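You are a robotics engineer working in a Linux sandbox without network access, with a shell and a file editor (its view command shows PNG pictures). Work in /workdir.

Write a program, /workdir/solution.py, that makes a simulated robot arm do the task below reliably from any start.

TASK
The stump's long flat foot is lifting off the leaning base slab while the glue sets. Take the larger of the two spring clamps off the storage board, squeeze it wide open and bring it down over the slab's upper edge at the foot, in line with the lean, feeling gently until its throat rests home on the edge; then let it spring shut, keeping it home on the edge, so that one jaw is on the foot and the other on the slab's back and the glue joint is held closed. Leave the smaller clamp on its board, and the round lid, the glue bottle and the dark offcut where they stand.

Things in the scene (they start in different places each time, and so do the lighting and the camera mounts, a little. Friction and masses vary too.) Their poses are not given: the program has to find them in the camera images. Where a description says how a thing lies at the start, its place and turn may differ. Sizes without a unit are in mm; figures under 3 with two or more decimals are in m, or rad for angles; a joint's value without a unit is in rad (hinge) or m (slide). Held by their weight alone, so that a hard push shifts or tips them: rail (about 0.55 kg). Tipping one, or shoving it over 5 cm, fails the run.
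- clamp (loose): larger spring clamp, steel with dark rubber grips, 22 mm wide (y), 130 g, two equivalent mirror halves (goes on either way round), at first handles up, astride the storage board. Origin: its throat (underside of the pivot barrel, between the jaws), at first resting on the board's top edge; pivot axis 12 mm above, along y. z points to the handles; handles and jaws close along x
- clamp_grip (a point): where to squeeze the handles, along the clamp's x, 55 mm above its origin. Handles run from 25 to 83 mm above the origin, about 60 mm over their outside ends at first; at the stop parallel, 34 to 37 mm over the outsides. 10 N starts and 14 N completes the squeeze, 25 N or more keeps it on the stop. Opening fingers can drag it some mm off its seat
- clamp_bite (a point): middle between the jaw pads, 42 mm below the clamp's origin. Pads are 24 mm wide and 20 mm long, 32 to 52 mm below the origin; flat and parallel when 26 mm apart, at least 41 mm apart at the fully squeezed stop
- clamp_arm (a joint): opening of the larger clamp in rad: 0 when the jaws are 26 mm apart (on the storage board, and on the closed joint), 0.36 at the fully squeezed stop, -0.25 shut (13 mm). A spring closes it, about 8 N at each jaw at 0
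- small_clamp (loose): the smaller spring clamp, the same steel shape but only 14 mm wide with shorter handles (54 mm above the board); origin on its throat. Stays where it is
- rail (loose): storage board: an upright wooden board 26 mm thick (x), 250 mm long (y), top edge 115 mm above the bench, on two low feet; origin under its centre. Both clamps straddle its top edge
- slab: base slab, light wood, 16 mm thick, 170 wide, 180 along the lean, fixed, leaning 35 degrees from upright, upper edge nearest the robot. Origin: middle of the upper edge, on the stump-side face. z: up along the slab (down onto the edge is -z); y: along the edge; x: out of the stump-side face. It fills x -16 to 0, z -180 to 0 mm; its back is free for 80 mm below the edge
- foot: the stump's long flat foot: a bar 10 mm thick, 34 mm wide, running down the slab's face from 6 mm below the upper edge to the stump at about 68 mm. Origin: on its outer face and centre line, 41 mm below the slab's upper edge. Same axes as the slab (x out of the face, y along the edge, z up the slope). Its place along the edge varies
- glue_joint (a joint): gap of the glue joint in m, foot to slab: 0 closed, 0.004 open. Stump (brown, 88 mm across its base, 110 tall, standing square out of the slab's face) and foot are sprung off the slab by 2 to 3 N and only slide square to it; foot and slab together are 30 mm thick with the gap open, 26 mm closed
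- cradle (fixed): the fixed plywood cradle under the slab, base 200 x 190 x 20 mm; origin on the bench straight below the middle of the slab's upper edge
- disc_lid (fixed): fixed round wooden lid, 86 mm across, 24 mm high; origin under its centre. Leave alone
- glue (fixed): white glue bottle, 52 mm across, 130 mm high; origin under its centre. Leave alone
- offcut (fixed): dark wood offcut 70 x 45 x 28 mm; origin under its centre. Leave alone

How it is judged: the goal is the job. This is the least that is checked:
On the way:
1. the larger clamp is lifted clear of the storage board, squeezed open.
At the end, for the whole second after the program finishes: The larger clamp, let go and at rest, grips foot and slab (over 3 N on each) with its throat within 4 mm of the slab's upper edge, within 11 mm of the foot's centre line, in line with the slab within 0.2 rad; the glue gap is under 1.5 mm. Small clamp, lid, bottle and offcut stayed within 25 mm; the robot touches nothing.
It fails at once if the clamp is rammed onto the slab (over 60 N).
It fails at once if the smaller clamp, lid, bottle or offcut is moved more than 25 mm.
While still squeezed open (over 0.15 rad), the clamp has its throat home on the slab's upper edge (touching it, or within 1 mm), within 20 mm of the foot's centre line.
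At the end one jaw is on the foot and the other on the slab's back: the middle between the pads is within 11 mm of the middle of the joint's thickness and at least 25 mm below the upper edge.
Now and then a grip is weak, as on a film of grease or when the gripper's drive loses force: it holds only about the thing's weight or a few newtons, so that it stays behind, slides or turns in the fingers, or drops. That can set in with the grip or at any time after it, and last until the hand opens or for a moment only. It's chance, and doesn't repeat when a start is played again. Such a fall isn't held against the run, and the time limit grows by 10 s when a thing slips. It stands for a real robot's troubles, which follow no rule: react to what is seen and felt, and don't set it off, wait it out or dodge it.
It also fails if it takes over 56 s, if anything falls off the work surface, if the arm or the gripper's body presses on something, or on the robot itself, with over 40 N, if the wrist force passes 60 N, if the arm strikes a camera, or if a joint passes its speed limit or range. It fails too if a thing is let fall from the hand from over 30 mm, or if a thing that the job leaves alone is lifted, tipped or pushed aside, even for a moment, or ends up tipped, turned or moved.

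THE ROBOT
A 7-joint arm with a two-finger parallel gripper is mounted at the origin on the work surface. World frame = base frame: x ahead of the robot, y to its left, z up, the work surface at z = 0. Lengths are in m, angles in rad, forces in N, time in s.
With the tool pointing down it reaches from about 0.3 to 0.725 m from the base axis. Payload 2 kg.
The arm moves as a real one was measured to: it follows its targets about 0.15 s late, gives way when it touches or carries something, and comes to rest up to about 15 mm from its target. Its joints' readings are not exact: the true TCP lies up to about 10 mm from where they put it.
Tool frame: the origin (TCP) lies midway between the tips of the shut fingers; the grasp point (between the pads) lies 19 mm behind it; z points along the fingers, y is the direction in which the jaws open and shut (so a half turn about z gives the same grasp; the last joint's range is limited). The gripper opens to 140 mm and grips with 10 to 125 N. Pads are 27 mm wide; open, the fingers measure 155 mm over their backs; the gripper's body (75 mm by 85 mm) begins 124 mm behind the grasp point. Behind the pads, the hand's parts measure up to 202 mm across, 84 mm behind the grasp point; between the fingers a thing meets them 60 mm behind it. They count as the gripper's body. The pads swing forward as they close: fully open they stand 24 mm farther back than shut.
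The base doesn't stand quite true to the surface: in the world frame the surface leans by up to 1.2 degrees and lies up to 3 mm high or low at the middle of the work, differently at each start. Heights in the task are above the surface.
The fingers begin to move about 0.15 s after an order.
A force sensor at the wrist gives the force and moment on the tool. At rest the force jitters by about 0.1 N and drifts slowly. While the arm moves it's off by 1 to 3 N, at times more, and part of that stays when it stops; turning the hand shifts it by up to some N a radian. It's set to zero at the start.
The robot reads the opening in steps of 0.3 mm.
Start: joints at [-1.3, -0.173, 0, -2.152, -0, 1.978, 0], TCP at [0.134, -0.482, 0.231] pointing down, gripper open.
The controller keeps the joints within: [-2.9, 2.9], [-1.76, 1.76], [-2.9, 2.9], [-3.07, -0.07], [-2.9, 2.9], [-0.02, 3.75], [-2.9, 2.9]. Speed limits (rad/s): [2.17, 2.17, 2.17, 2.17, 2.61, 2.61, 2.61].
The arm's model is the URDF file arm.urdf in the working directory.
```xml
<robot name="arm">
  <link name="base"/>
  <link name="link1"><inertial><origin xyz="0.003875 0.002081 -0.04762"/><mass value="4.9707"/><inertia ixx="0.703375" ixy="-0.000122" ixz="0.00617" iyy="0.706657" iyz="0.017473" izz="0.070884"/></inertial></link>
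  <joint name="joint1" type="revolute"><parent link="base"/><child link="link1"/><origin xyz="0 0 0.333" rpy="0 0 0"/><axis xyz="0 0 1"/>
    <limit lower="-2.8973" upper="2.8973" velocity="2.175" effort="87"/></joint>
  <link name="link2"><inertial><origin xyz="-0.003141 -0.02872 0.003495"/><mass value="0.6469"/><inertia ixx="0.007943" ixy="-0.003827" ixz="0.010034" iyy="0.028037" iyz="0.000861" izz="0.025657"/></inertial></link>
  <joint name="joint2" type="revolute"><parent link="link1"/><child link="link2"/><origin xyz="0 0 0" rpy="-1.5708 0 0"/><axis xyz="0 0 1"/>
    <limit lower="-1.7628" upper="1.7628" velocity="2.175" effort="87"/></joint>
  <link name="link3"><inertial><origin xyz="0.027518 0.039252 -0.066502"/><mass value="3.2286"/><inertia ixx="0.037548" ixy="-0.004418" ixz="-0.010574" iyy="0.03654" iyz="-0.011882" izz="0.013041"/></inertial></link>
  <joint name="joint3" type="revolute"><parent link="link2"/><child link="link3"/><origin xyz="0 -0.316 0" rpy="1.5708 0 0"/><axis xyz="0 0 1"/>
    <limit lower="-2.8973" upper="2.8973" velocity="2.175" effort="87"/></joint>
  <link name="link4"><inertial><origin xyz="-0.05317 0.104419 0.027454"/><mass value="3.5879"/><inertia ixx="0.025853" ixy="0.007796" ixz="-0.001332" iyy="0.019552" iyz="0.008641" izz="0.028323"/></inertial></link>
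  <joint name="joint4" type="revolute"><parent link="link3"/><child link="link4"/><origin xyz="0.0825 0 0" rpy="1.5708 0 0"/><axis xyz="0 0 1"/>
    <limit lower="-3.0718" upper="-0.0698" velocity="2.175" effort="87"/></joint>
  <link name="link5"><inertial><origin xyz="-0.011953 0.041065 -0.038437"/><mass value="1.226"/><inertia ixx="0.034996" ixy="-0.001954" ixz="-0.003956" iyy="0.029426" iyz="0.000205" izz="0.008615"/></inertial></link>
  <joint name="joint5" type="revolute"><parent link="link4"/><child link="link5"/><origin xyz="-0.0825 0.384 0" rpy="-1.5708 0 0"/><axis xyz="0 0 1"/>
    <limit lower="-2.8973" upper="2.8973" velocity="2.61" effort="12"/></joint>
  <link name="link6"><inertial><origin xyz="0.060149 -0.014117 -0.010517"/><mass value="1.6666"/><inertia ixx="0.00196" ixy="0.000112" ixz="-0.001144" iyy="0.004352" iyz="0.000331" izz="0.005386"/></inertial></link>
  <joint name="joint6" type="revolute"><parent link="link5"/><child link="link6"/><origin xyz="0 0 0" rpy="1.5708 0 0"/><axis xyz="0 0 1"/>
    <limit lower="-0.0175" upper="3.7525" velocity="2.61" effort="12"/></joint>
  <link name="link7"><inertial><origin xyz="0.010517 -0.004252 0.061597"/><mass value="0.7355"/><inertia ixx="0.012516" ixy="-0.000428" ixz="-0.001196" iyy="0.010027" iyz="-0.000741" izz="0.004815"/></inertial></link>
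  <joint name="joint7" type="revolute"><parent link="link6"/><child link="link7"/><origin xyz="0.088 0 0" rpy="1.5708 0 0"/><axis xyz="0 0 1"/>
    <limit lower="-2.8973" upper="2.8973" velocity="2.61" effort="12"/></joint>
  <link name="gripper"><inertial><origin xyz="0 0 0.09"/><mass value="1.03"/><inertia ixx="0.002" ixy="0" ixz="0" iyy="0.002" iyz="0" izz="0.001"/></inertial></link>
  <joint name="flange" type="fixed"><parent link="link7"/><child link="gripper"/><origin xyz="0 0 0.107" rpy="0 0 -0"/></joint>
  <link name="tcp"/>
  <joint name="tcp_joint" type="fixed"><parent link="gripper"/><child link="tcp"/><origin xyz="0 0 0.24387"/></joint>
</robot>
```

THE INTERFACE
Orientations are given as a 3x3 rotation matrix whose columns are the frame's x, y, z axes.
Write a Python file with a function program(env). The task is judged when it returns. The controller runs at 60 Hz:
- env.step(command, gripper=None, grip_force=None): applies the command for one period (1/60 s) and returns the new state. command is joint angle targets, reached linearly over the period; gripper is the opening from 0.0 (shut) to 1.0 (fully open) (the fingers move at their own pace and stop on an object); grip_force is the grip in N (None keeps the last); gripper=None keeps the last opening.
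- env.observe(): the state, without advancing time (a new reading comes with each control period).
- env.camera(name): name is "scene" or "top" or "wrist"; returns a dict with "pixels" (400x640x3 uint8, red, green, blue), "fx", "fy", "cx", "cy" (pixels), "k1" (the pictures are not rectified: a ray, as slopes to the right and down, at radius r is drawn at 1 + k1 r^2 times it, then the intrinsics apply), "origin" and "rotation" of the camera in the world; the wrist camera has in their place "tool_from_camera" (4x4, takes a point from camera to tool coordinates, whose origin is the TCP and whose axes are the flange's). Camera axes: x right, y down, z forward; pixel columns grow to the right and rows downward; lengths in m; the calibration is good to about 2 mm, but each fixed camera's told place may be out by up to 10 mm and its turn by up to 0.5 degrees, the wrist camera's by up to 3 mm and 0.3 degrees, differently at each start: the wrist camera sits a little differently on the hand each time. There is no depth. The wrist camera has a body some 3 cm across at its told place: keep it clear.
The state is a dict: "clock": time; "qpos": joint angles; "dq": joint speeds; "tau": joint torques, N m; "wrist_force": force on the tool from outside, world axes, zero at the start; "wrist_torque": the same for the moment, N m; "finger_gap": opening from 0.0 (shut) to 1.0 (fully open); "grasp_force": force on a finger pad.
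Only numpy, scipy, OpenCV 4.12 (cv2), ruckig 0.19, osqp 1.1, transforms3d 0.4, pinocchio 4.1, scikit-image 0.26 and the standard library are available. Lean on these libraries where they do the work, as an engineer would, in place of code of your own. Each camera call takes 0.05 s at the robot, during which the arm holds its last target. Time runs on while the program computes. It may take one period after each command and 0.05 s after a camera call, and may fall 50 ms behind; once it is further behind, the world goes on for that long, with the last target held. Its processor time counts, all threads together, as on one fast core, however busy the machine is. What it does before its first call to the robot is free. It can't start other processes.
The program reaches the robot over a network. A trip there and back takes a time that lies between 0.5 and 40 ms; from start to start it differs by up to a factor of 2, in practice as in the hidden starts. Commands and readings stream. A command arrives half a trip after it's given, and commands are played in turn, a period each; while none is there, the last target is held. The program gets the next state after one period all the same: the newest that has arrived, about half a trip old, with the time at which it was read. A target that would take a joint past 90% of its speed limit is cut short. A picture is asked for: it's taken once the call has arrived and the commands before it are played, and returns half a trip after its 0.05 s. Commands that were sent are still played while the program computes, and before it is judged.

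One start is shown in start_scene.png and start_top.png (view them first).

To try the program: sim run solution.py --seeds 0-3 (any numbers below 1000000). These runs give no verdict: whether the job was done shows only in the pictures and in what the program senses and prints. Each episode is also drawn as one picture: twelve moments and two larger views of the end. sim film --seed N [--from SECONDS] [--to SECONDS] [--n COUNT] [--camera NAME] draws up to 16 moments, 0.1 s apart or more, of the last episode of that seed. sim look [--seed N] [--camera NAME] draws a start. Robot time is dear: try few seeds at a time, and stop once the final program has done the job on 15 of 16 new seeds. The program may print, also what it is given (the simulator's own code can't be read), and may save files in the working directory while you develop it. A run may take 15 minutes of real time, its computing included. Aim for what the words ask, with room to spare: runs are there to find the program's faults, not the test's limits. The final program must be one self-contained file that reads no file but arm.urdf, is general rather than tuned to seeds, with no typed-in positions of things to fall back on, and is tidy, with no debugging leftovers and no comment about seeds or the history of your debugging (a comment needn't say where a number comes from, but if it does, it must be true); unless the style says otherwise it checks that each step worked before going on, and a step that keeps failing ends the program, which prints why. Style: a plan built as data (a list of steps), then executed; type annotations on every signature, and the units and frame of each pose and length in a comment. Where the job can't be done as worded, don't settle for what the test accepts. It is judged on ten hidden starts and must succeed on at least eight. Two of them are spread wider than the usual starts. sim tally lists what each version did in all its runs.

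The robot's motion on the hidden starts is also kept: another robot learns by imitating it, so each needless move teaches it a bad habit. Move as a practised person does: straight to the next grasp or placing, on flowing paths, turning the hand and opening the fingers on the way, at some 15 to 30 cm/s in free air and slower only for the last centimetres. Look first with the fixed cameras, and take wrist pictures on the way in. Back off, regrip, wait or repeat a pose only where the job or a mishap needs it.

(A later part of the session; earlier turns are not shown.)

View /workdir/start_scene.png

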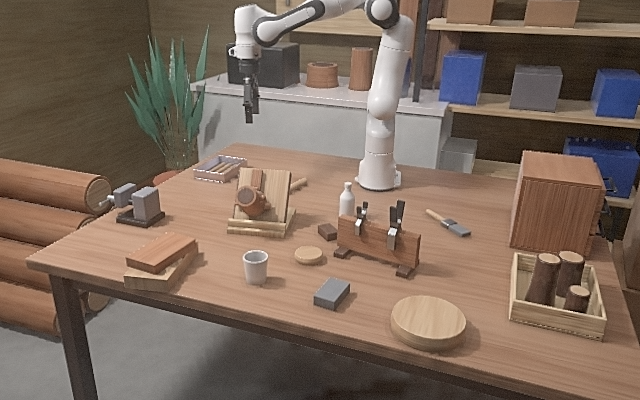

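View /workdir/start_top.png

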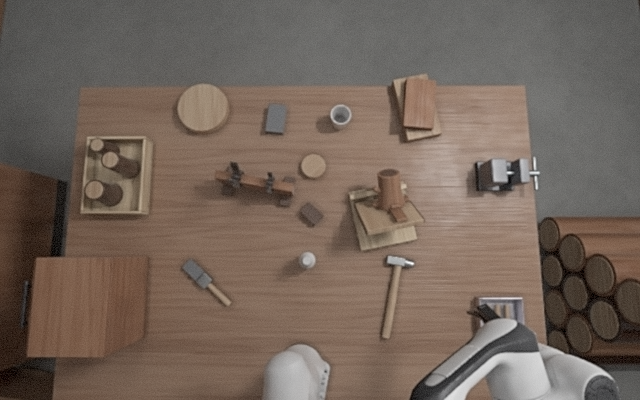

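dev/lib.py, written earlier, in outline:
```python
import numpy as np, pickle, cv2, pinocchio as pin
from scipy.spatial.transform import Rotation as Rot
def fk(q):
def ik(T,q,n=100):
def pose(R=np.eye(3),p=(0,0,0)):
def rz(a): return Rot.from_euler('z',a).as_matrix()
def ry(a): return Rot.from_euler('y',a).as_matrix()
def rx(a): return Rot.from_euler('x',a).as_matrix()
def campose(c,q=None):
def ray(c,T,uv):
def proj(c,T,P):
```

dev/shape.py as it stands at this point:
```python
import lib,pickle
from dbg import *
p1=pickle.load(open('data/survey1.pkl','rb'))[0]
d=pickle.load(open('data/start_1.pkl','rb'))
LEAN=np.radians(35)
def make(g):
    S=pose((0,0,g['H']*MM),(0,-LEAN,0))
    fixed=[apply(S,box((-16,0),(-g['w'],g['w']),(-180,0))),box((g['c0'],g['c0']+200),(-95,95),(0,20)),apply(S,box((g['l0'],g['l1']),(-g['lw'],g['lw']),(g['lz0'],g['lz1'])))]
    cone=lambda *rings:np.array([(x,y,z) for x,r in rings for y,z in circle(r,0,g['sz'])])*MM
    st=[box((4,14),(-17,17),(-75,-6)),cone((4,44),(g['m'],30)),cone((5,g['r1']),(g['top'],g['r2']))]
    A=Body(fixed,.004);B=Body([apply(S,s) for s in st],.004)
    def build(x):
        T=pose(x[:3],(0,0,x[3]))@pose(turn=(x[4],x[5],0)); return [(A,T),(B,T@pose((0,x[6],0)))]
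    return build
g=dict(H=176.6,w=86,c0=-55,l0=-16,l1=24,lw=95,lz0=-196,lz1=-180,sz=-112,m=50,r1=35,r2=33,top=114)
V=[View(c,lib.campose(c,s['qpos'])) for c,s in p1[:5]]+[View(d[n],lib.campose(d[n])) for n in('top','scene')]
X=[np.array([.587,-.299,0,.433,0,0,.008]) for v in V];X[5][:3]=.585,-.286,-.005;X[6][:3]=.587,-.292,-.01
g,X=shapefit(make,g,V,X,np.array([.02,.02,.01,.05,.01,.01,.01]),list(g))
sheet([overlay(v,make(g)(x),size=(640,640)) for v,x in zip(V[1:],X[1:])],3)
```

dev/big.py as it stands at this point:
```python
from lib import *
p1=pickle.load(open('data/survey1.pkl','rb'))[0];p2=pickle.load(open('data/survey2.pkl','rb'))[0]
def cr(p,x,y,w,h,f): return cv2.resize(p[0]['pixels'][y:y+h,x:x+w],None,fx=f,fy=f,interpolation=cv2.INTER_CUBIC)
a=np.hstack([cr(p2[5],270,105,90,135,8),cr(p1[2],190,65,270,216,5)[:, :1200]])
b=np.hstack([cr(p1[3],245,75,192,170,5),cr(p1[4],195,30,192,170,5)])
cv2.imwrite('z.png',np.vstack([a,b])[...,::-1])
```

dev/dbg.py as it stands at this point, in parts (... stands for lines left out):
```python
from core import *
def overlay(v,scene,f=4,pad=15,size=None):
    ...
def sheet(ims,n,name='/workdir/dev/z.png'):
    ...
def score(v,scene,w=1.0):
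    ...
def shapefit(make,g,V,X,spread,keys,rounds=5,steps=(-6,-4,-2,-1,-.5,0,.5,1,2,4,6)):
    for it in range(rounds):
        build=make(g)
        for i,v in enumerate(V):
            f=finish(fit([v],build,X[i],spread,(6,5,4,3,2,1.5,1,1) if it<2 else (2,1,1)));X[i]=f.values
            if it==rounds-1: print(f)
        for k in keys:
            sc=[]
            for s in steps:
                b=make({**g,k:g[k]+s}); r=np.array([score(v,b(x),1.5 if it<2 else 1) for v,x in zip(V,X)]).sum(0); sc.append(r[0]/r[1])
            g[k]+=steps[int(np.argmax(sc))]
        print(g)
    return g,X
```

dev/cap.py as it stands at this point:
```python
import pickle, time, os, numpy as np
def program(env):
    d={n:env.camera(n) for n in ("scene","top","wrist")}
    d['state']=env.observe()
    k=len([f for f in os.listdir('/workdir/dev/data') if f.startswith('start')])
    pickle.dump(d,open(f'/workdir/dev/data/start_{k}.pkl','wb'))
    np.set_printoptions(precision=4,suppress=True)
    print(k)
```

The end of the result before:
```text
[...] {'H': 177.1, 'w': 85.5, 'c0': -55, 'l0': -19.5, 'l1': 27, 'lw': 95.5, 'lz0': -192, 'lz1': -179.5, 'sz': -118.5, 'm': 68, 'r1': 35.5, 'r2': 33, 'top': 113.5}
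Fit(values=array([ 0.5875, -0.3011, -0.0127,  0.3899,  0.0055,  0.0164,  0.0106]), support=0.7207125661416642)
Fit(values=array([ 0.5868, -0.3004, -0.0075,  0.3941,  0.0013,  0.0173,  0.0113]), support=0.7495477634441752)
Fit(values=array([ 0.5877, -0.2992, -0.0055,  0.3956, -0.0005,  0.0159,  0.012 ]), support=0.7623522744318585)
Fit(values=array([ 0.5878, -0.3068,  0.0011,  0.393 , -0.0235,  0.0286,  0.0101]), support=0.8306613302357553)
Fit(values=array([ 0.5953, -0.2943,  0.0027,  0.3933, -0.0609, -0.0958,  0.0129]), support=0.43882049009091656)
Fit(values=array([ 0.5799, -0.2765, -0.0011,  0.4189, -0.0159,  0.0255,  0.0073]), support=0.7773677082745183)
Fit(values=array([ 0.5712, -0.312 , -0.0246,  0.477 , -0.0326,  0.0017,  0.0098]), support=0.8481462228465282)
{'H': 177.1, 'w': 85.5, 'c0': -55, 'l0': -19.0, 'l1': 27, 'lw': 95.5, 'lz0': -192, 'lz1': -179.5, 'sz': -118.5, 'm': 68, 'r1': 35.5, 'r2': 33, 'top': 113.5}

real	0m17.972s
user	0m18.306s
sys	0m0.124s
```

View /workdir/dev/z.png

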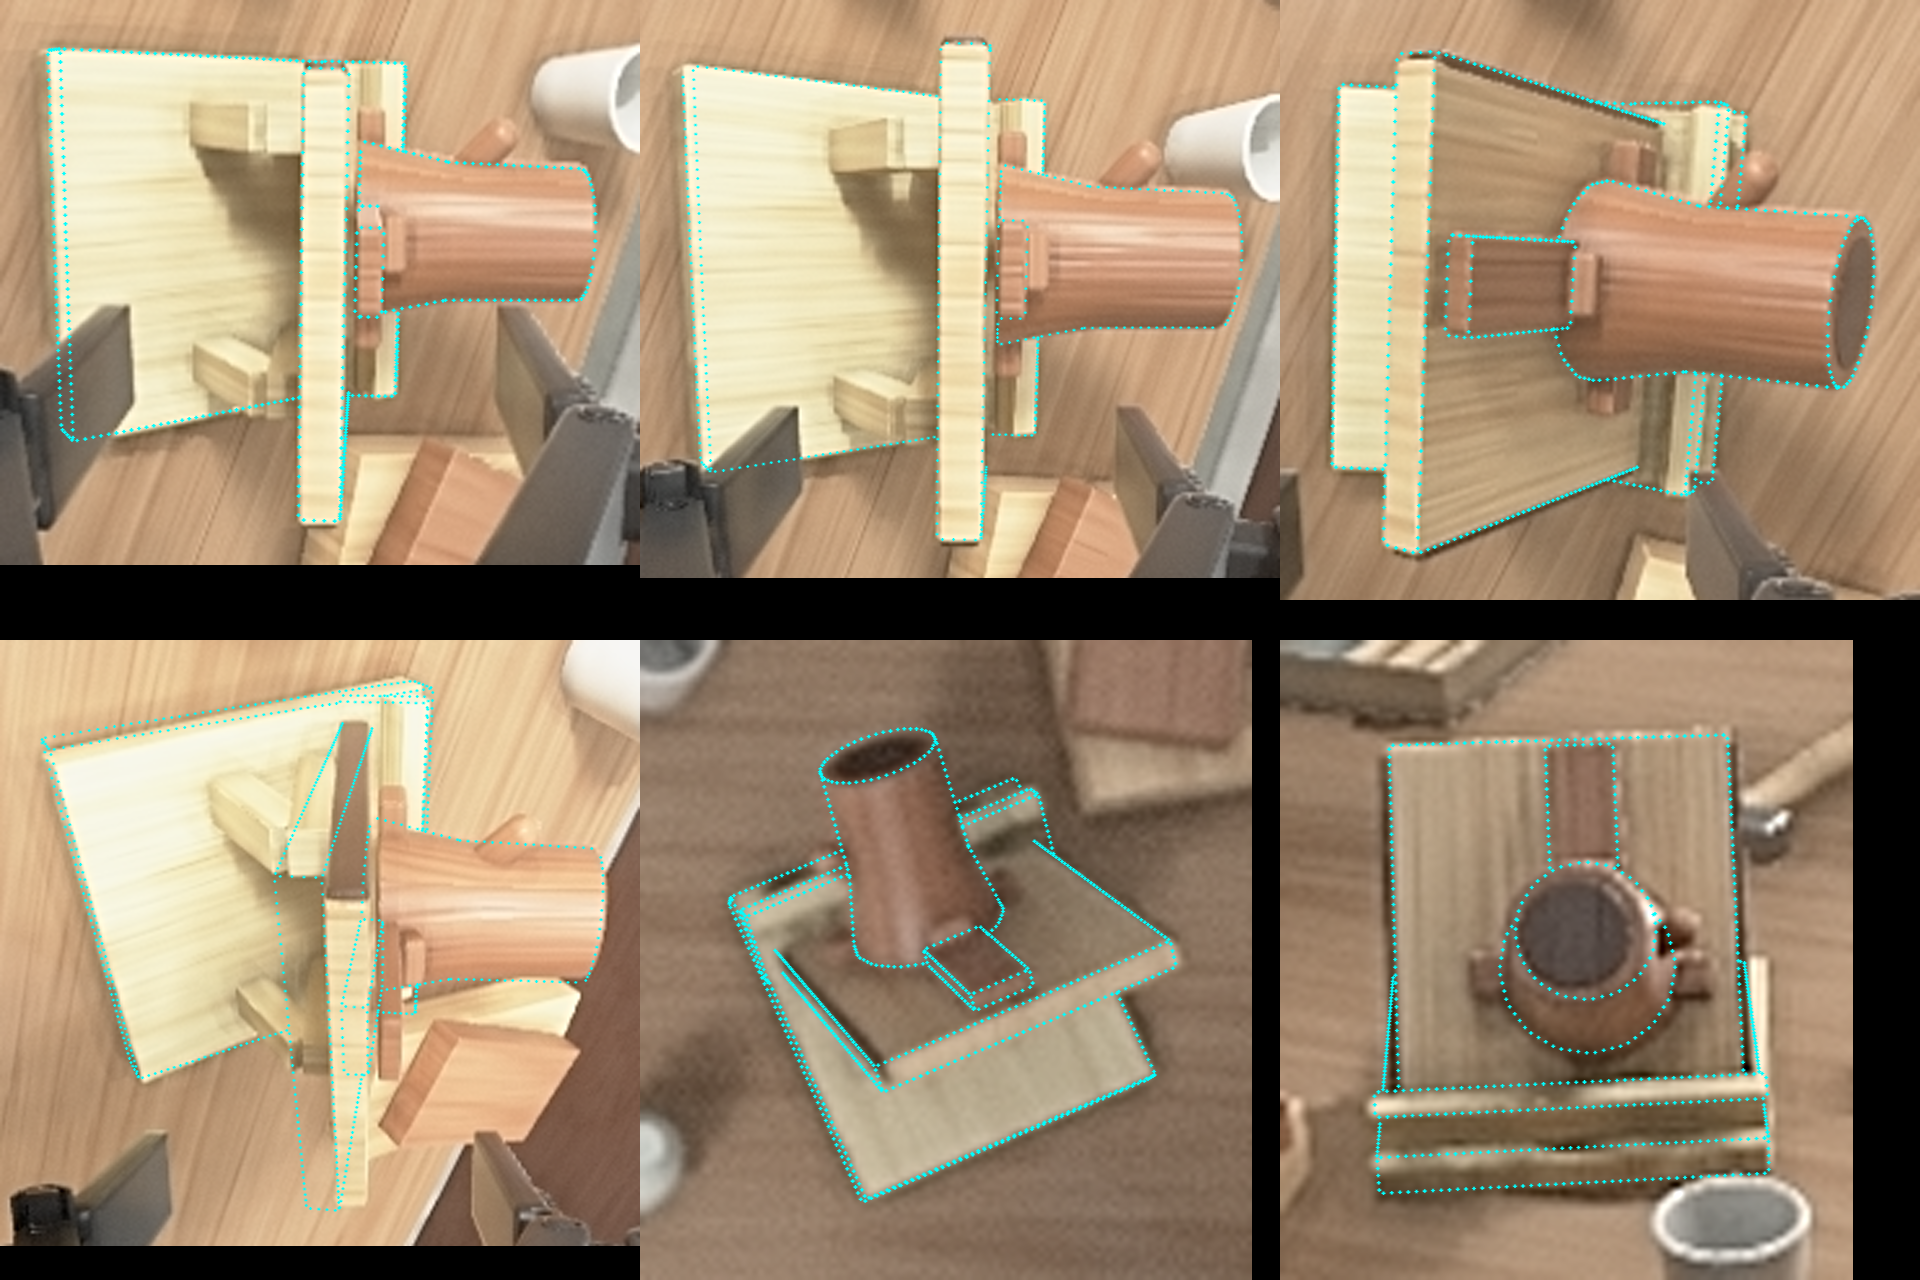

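```bash
cd /workdir/dev; python3 - <<'E'
s=open('shape.py').read()
s=s.replace("g=dict(H=176.6,w=86,c0=-55,l0=-16,l1=24,lw=95,lz0=-192","XX").replace("X=[np.array([.587,-.299,0,.433,0,0,.008]) for v in V]","X=[np.array([.587,-.299,-.005,.394,0,0.016,.011]) for v in V];X[4][:3]=.590,-.294,-.004;g={'H': 177.1, 'w': 85., 'c0': -55, 'l0': -19.0, 'l1': 27, 'lw': 95.5, 'lz0': -192, 'lz1': -179.5, 'sz': -118.5, 'm': 68, 'r1': 35.5, 'r2': 33, 'top': 113.5}").replace("(6,5","(6,5")
s=s.replace("V=[View(c,lib.campose(c,s['qpos'])) for c,s in p1[:5]]","BL=Body([box((-14,14),(45,100),(-100,-5)),box((-14,14),(-100,-45),(-100,-5))],.01)\nV=[View(c,lib.campose(c,s['qpos']),[(BL,lib.fk(s['qpos']))]) for c,s in p1[:5]]")
s=s.replace("X[5][:3]=.585,-.286,-.005;X[6][:3]=.587,-.292,-.01","X[5][:4]=.58,-.2765,-.001,.419;X[6][:4]=.571,-.312,-.024,.45")
open('shape.py','w').write(s)
E
sed -i 's/(6,5,4,3,2,1.5,1,1) if it<2/(3,3,2,1.5,1,1) if it<2/' dbg.py
python3 shape.py; cp z.png z1.png
cat > shape2.py <<'E'
import lib,pickle
from dbg import *
p2=pickle.load(open('data/survey2.pkl','rb'))[0]
d=pickle.load(open('data/start_1.pkl','rb'))
def clamp(g,top,w,ang=0):
    sol=[prism(circle(12,0,12),w+g['bw'])]
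    half=[prism([(x,z) for x in (g['hi'],g['ho']) for z in (g['h0'],top)],w+g['hw'])]
    half=[apply(pose((0,.012,0),(0,0,0))@np.eye(4),h)-(0,.012,0) for h in half]
    half=[apply(pose((0,0,.012),(0,.18,0)),h) for h in half]
    half+=[prism([(5,15),(9,12),(g['nx'],g['nz']),(g['nx']-5,g['nz']+2)],w),
           prism([(8,g['sz']),(8,g['sz']-6),(g['kx'],g['kz']),(g['kx']-5,g['kz']-3)],w),
           prism([(g['kx'],g['kz']),(g['kx']-5,g['kz']-3),(g['jx'],-52),(g['jx']-5,-52)],w),
           prism([(13,-32),(13,-52),(g['jx']-4,-52),(g['jx']-4,-32)],w+2)]
    for h in half: sol+= [h,h*(-1,1,1)]
    return Body(sol,.003)
def make(g):
    A=Body([box((-13,13),(-125,125),(g['b0'],115))]+[box((-g['fx'],g['fx']),(s*g['f0'],s*g['f1']),(0,g['fh'])) for s in(-1,1)],.004)
    B=clamp(g,g['ht'],22);C=clamp(g,g['st'],14)
    def build(x):
        T=pose(x[:3],(0,0,x[3]))@pose(turn=(x[4],x[5],0)); return [(A,T),(B,T@pose((0,x[6],.115))),(C,T@pose((0,x[7],.115)))]
    return build
g=dict(b0=14,fx=45,f0=82,f1=115,fh=14,bw=0,hi=9,ho=17.5,h0=20,ht=73,st=44,hw=1,nx=19,nz=28,sz=12,kx=25,kz=0,jx=23)
V=[View(c,lib.campose(c,s['qpos'])) for c,s in p2]+[View(d[n],lib.campose(d[n])) for n in('top','scene')]
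import sys
X=[np.array([.574,.305,0,-.225,0,0,-.07,.07]) for v in V]
sp=np.array([.02,.02,.01,.05,.01,.01,.01,.01])
b=make(g)
for i,v in enumerate(V):
    c=[]
    for dx in np.arange(-.02,.021,.004):
      for dy in np.arange(-.024,.025,.004):
        x=X[i].copy();x[0]+=dx;x[1]+=dy;s=score(v,b(x),2);c.append((s[0]/s[1],x))
    X[i]=max(c,key=lambda a:a[0])[1]
g,X=shapefit(make,g,V,X,sp,list(g),steps=(-4,-2,-1,-.5,0,.5,1,2,4))
sheet([overlay(v,make(g)(x),size=(480,800)) for v,x in zip(V,X)],4)
E
time python3 shape2.py
```

View /workdir/dev/z.png

```text
{'H': 177.1, 'w': 85.0, 'c0': -55, 'l0': -18.5, 'l1': 27.5, 'lw': 95.5, 'lz0': -192, 'lz1': -179.5, 'sz': -118.5, 'm': 68, 'r1': 35.5, 'r2': 33, 'top': 113.0}
{'H': 177.1, 'w': 85.0, 'c0': -55, 'l0': -19.0, 'l1': 28.5, 'lw': 95.5, 'lz0': -191.5, 'lz1': -179.5, 'sz': -118.5, 'm': 68, 'r1': 35.5, 'r2': 33, 'top': 113.0}
{'H': 177.1, 'w': 85.0, 'c0': -55, 'l0': -19.5, 'l1': 28.5, 'lw': 95.5, 'lz0': -191.0, 'lz1': -179.5, 'sz': -118.0, 'm': 68, 'r1': 35.0, 'r2': 33, 'top': 113.0}
{'H': 177.1, 'w': 85.0, 'c0': -55, 'l0': -19.5, 'l1': 29.0, 'lw': 95.0, 'lz0': -190.5, 'lz1': -179.5, 'sz': -118.0, 'm': 69, 'r1': 35.0, 'r2': 33, 'top': 113.0}
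Fit(values=array([ 0.5779, -0.3052, -0.002 ,  0.3943,  0.0032,  0.0366,  0.0116]), support=0.8129215230600675)
Fit(values=array([ 0.581 , -0.3027, -0.0021,  0.3976,  0.0002,  0.0335,  0.0116]), support=0.8898791367283766)
Fit(values=array([ 0.5875, -0.2989, -0.0065,  0.3925, -0.0037,  0.0199,  0.0114]), support=0.7992181217269216)
Fit(values=array([ 0.5877, -0.3066,  0.0024,  0.3926, -0.0238,  0.0298,  0.01  ]), support=0.8354199382618299)
Fit(values=array([ 0.5895, -0.2888,  0.007 ,  0.4126,  0.0148,  0.0041,  0.0073]), support=0.6349915528045724)
Fit(values=array([ 0.5798, -0.2765, -0.0007,  0.4196, -0.0177,  0.0265,  0.0071]), support=0.777935524772185)
Fit(values=array([ 0.5798, -0.3075, -0.0217,  0.4812, -0.0311, -0.0061,  0.0097]), support=0.8135956105662092)
{'H': 177.1, 'w': 85.0, 'c0': -55, 'l0': -20.5, 'l1': 29.0, 'lw': 95.0, 'lz0': -190.5, 'lz1': -179.5, 'sz': -117.5, 'm': 68.5, 'r1': 35.0, 'r2': 33, 'top': 113.0}
{'b0': 18, 'fx': 49, 'f0': 82, 'f1': 115.5, 'fh': 15, 'bw': 1, 'hi': 10, 'ho': 17.0, 'h0': 16, 'ht': 72.5, 'st': 40, 'hw': -1, 'nx': 19, 'nz': 28.5, 'sz': 12, 'kx': 27, 'kz': -2, 'jx': 23}
{'b0': 18.5, 'fx': 49, 'f0': 82, 'f1': 115.5, 'fh': 15, 'bw': 1.5, 'hi': 10, 'ho': 17.0, 'h0': 14, 'ht': 72.5, 'st': 44, 'hw': -1.5, 'nx': 19, 'nz': 28.5, 'sz': 12, 'kx': 27, 'kz': -3, 'jx': 23}
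{'b0': 18.0, 'fx': 49, 'f0': 82, 'f1': 115.5, 'fh': 15, 'bw': 2.0, 'hi': 10, 'ho': 17.5, 'h0': 16, 'ht': 72.5, 'st': 44, 'hw': -1.5, 'nx': 19, 'nz': 28.0, 'sz': 14, 'kx': 27, 'kz': -3, 'jx': 24}
{'b0': 17.5, 'fx': 49, 'f0': 82, 'f1': 115.5, 'fh': 15, 'bw': 2.0, 'hi': 10, 'ho': 17.5, 'h0': 16, 'ht': 72.5, 'st': 40, 'hw': -1.5, 'nx': 19, 'nz': 28.0, 'sz': 14, 'kx': 27, 'kz': -2.5, 'jx': 24.5}
Fit(values=array([ 0.5829,  0.2962,  0.0104, -0.2634, -0.0298, -0.0093, -0.0712,  0.0664]), support=0.6497683003979295)
Fit(values=array([ 0.5811,  0.2978,  0.0085, -0.2593, -0.0301, -0.0084, -0.0705,  0.0677]), support=0.6132435998500947)
Fit(values=array([ 0.5904,  0.3208, -0.0055, -0.2452,  0.007 , -0.0268, -0.0704,  0.06  ]), support=0.5476014796816746)
Fit(values=array([ 0.5811,  0.2937, -0.0019, -0.2723, -0.0388,  0.0036, -0.0716,  0.0662]), support=0.6689581289876608)
Fit(values=array([ 0.5718,  0.294 , -0.001 , -0.2551, -0.0159,  0.0171, -0.0695,  0.0689]), support=0.6651954816953666)
Fit(values=array([ 0.5631,  0.2972, -0.0066, -0.2432, -0.0204,  0.0341, -0.0711,  0.0494]), support=0.8412182248530531)
Fit(values=array([ 0.5652,  0.3217, -0.0122, -0.2334,  0.033 ,  0.0186, -0.0678,  0.0712]), support=0.7073865592527696)
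Fit(values=array([ 0.5631,  0.3027, -0.0133, -0.2104, -0.0198,  0.0526, -0.0705,  0.0525]), support=0.8597780238408962)
{'b0': 17.5, 'fx': 49, 'f0': 82, 'f1': 115.5, 'fh': 15, 'bw': 2.5, 'hi': 10, 'ho': 17.5, 'h0': 16, 'ht': 73.0, 'st': 36, 'hw': -1.5, 'nx': 19, 'nz': 28.0, 'sz': 14.5, 'kx': 27, 'kz': -2.5, 'jx': 24.5}

real	0m46.796s
user	0m47.082s
sys	0m0.140s
```

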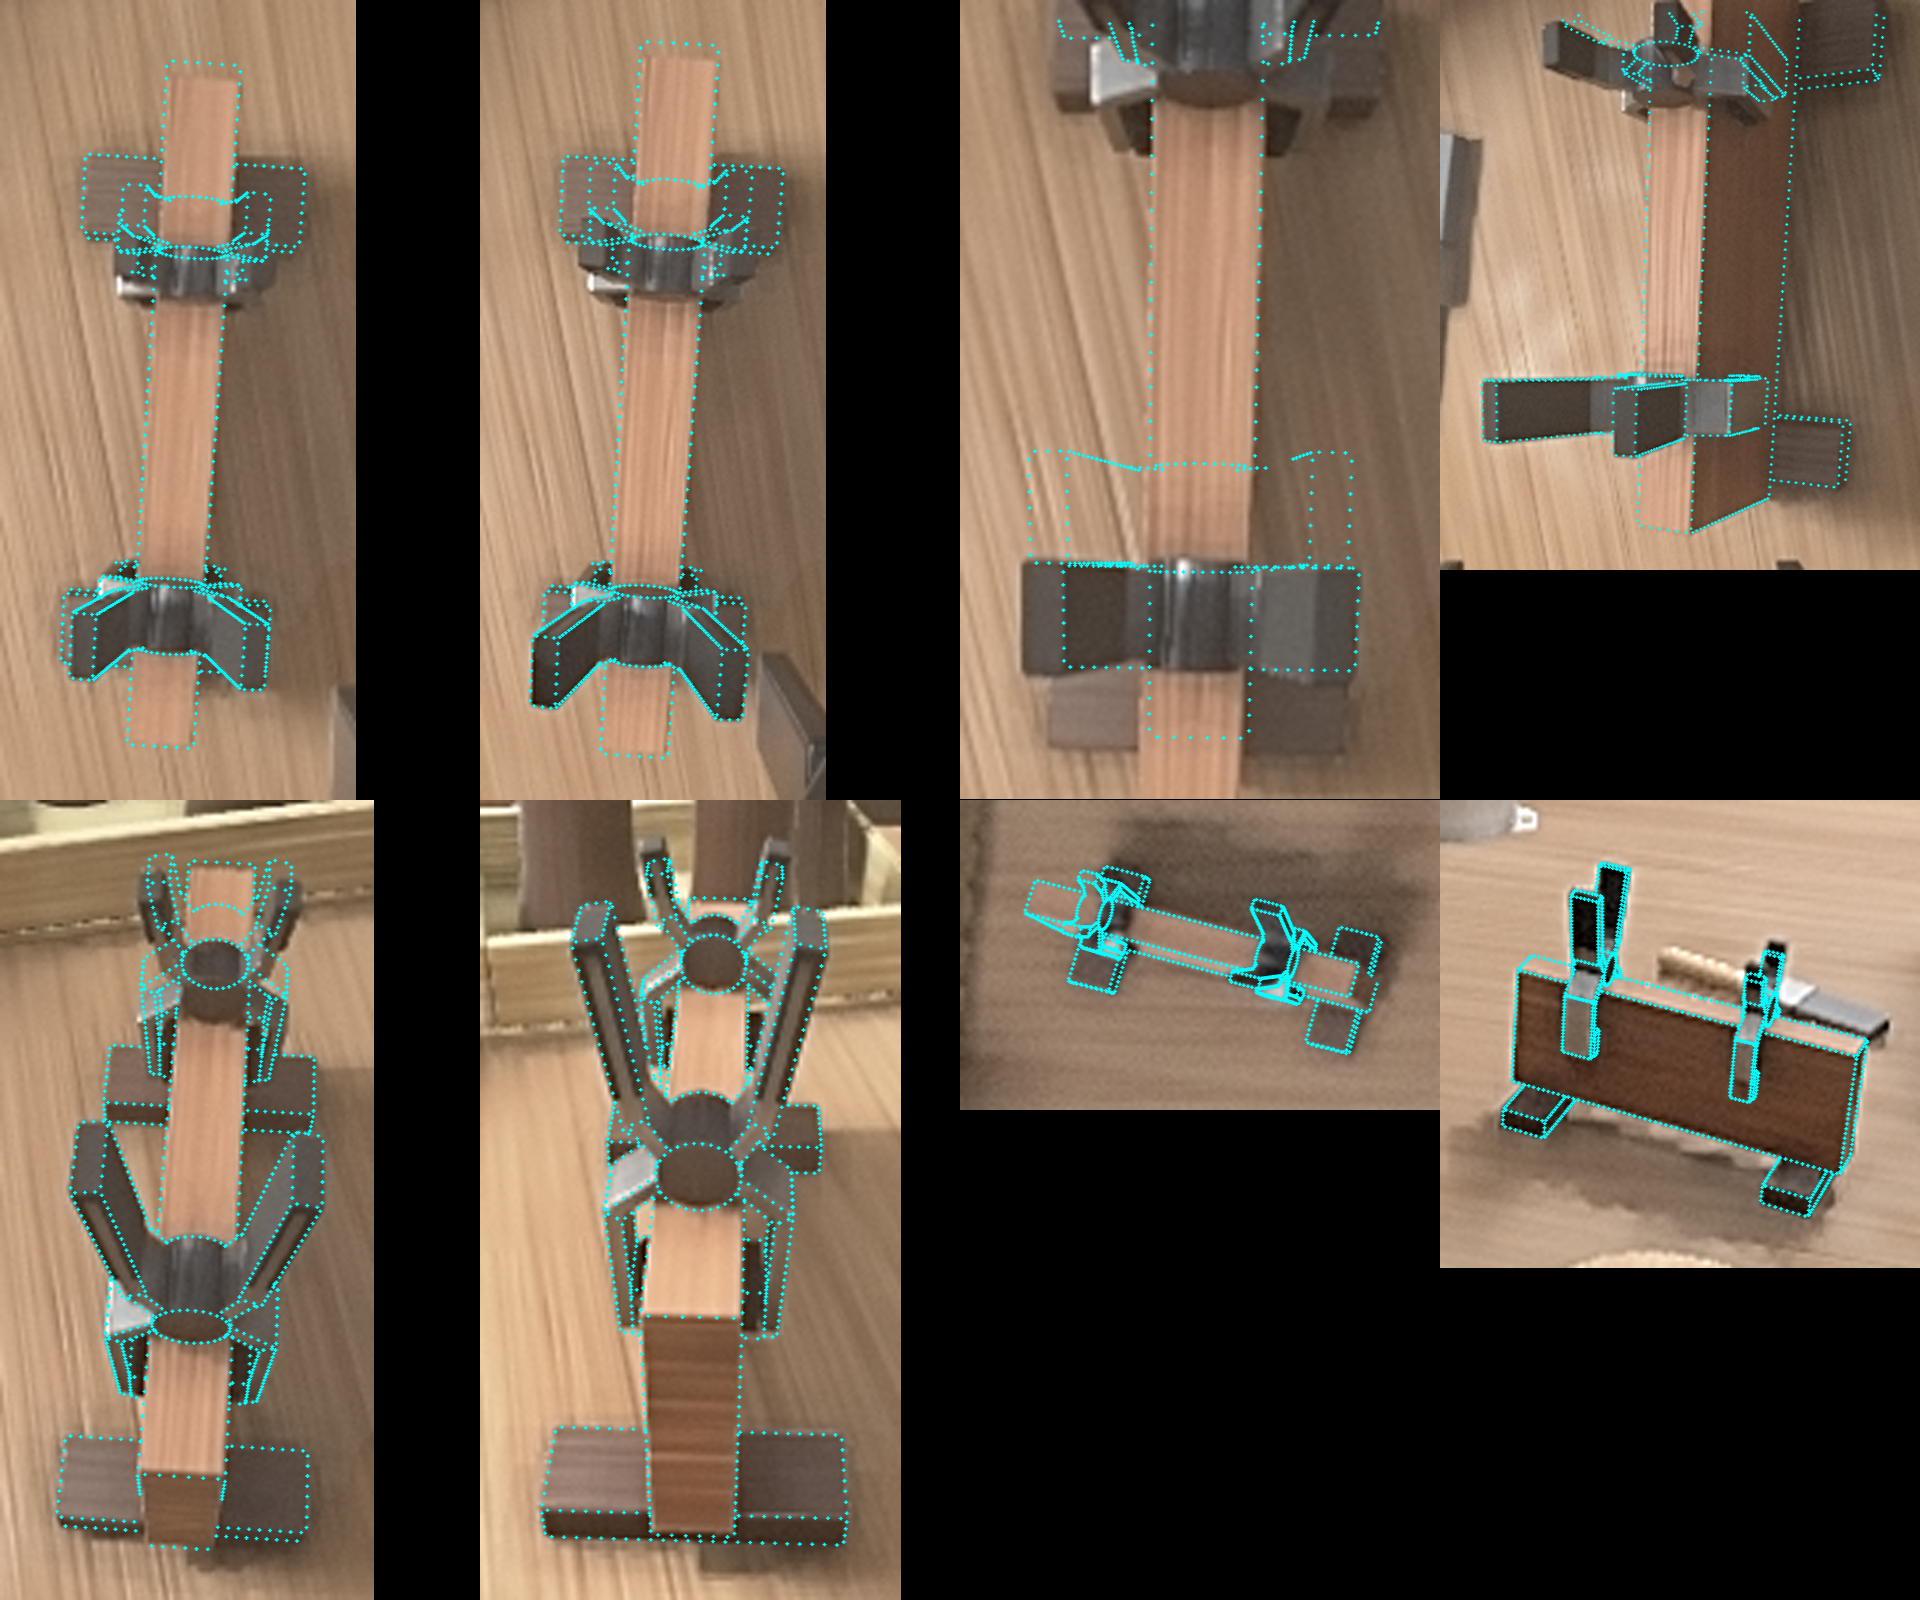

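```bash
cd /workdir/dev; python3 - <<'E'
s=open('shape2.py').read()
a=s.index('b=make(g)');b=s.index('g,X=shapefit')
s=s[:a]+'''g={'b0': 16, 'fx': 49, 'f0': 82, 'f1': 115.5, 'fh': 15, 'bw': 2., 'hi': 10, 'ho': 17.5, 'h0': 16, 'ht': 73.0, 'st': 44, 'hw': -1, 'nx': 19, 'nz': 28.0, 'sz': 14.5, 'kx': 27, 'kz': -2.5, 'jx': 24.5}
X=[np.array([.579,.296,0.002,-.255,-.02,0,-.0705,.05]) for v in V]
X[4][:6]=0.5718,  0.294 , -0.001 , -0.2551, -0.0159,  0.0171;X[5][:6]=0.5631,  0.2972, -0.0066, -0.2432, -0.0204,  0.0341
X[6][:6]=0.5652,  0.3217, -0.0122, -0.2334,  0.0 ,  0.0186;X[7][:6]=0.5631,  0.3027, -0.0133, -0.2104, -0.0198,  0.0526
'''+s[b:]
open('shape2.py','w').write(s)
E
python3 shape2.py | tail -9; cp z.png z2.png
cat > f.py <<'E'
import lib,pickle
from dbg import *
ims=[]
for k in range(6):
    c=pickle.load(open(f'data/start_{k}.pkl','rb'))['wrist']
    ims.append(c['pixels'][190:400])
    v=View(c,c['tool_from_camera'])
B=Body([box((-13.5,13.5),(s*70,s*77.5),(-24-65,-24)) for s in(-1,1)],.003)
sheet([overlay(View(c:=pickle.load(open(f'data/start_{k}.pkl','rb'))['wrist'],c['tool_from_camera']),[(B,np.eye(4))],pad=50,size=(1900,800)) for k in range(2)],1)
E
python3 f.py
```

View /workdir/dev/z.png

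```text
Fit(values=array([ 0.583 ,  0.2957,  0.0071, -0.2664, -0.0212, -0.0088, -0.0702,  0.052 ]), support=0.7964495145425311)
Fit(values=array([ 0.581 ,  0.2976,  0.0066, -0.262 , -0.0234, -0.0066, -0.0698,  0.0517]), support=0.7589026584847883)
Fit(values=array([ 0.5811,  0.296 ,  0.0053, -0.2646, -0.0164, -0.0038, -0.0694,  0.0528]), support=0.753040743761474)
Fit(values=array([ 0.5806,  0.2937, -0.0033, -0.2715, -0.0361,  0.0012, -0.0712,  0.0519]), support=0.7695867169594234)
Fit(values=array([ 0.5721,  0.2943, -0.0021, -0.2574, -0.0227,  0.0164, -0.0708,  0.051 ]), support=0.7734249178053432)
Fit(values=array([ 0.5631,  0.2975, -0.0072, -0.2426, -0.0233,  0.0344, -0.0724,  0.0488]), support=0.8464650572628778)
Fit(values=array([ 0.5658,  0.3229, -0.0168, -0.2378,  0.0343,  0.0219, -0.0675,  0.0554]), support=0.7831737260758217)
Fit(values=array([ 0.5595,  0.3023, -0.0147, -0.204 , -0.0246,  0.0625, -0.071 ,  0.0522]), support=0.8466497080695863)
{'b0': 16.5, 'fx': 49, 'f0': 82.5, 'f1': 116.0, 'fh': 15.5, 'bw': 2.5, 'hi': 10, 'ho': 17.5, 'h0': 16.5, 'ht': 73.0, 'st': 45.0, 'hw': -1.0, 'nx': 19.5, 'nz': 28.0, 'sz': 15.0, 'kx': 27, 'kz': -2.0, 'jx': 23.0}
```

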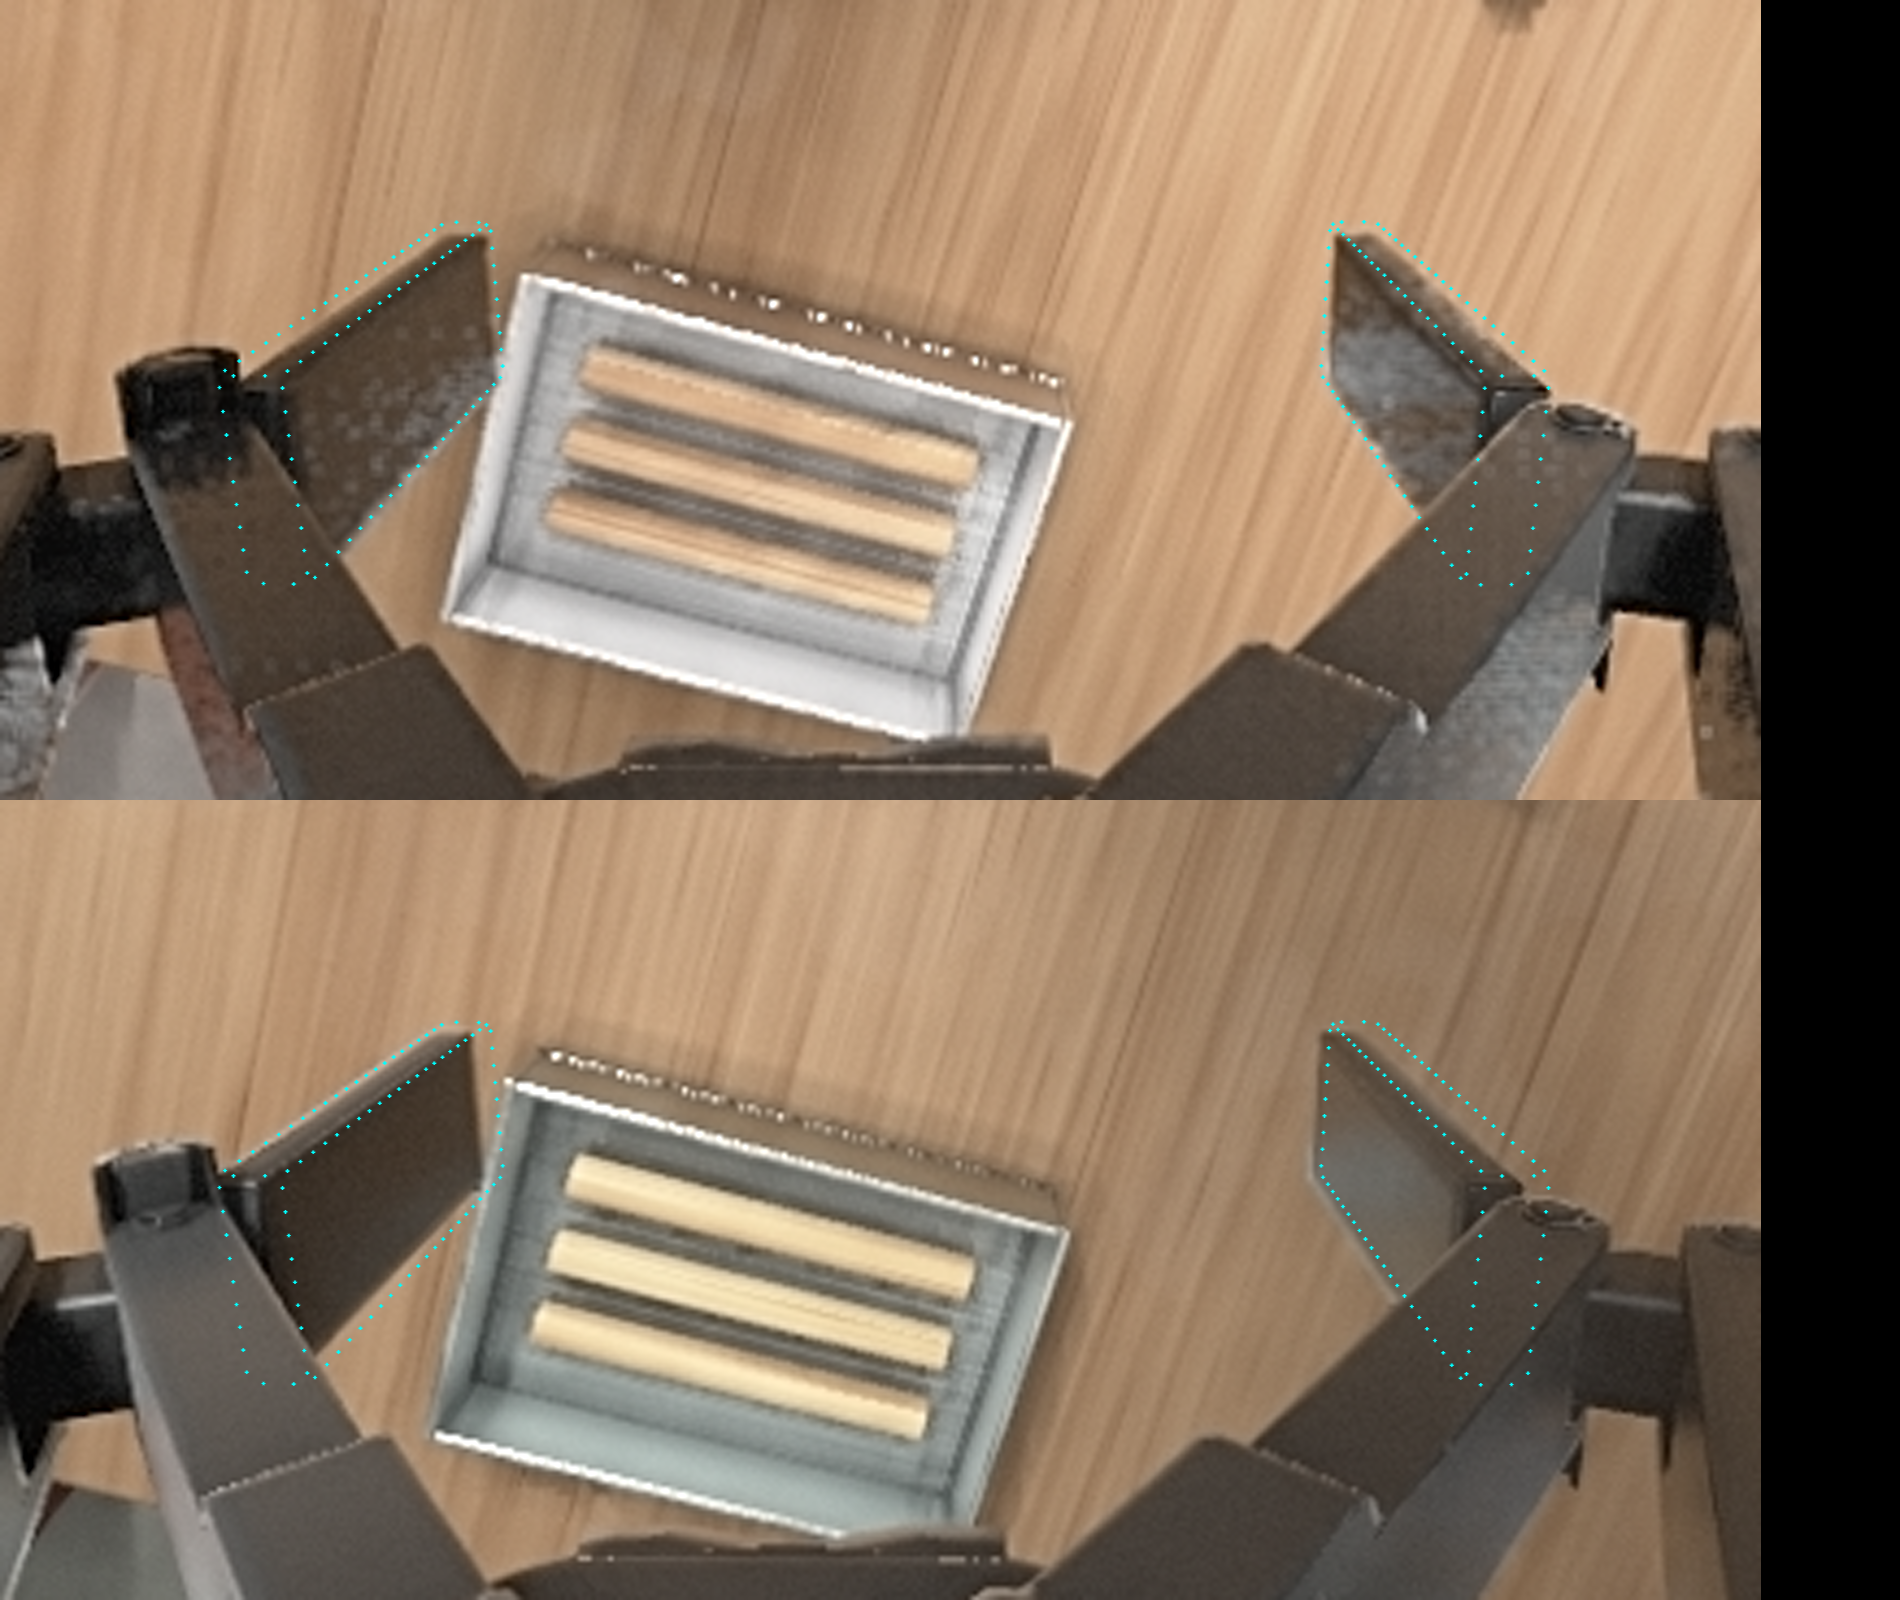

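```bash
cd /workdir/dev; cat > f.py <<'E'
import lib,pickle
from dbg import *
C=[pickle.load(open(f'data/start_{k}.pkl','rb'))['wrist'] for k in range(16)]
V=[View(c,c['tool_from_camera']) for c in C]
def make(g):
    B=Body([box((-g['w'],g['w']),(s*g['y'],s*(g['y']+g['t'])),(-100,g['z'])) for s in(-1,1)],.003)
    k=B.points[:,2]>-.065
    for a in('points','tangents','left','right','sharp'): setattr(B,a,getattr(B,a)[k])
    return lambda x:[(B,pose(x[:3],(0,0,x[3])))]
g=dict(w=13.5,y=70,t=7,z=-24)
g,X=shapefit(make,g,V,[np.zeros(4) for v in V],np.array([.002,.002,.002,.004]),['w','t'],rounds=3,steps=(-1,-.5,-.25,0,.25,.5,1))
print(np.mean(X,0),np.std(X,0))
sheet([overlay(v,make(g)(x),size=(950,300)) for v,x in zip(V[:8],X)],2)
E
python3 f.py
```

View /workdir/dev/z.png

```text
{'w': 13.0, 'y': 70, 't': 7, 'z': -24}
{'w': 12.75, 'y': 70, 't': 6.75, 'z': -24}
Fit(values=array([ 0.0009, -0.0001, -0.0033, -0.001 ]), support=0.8365665959923793)
Fit(values=array([ 0.0009,  0.0024, -0.0027,  0.0038]), support=0.8722334725400334)
Fit(values=array([ 0.0016, -0.0001, -0.0022, -0.0012]), support=0.7646077341563905)
Fit(values=array([-0.0007,  0.0005, -0.0039, -0.0055]), support=0.8347602598622542)
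Fit(values=array([-0.0012,  0.0004, -0.0001,  0.    ]), support=0.8467792128986589)
Fit(values=array([-0.0031, -0.0003, -0.0013,  0.0026]), support=0.7827695906126059)
Fit(values=array([-0.    , -0.0003, -0.0047,  0.0026]), support=0.8962073133239276)
Fit(values=array([-0.0005,  0.0012, -0.0032, -0.0022]), support=0.8124239800716917)
Fit(values=array([ 0.    ,  0.0012, -0.0026,  0.0066]), support=0.7860496498217155)
Fit(values=array([-0.001 , -0.0009, -0.003 ,  0.0026]), support=0.8635972459357959)
Fit(values=array([ 0.0011,  0.0024, -0.0008,  0.0006]), support=0.859699328226355)
Fit(values=array([ 0.0011, -0.0009, -0.0011, -0.0019]), support=0.7505857499082825)
Fit(values=array([-0.0016,  0.0008, -0.0038,  0.0012]), support=0.7143089016492183)
Fit(values=array([-0.0005, -0.0012, -0.0037, -0.0019]), support=0.7729953504389242)
Fit(values=array([ 0.0005, -0.0005, -0.0012,  0.0042]), support=0.8447244420260248)
Fit(values=array([-0.0008,  0.003 , -0.0027,  0.0038]), support=0.758190262072563)
{'w': 12.75, 'y': 70, 't': 6.5, 'z': -24}
[-0.0002  0.0005 -0.0025  0.0009] [0.0012 0.0012 0.0013 0.003 ]
```

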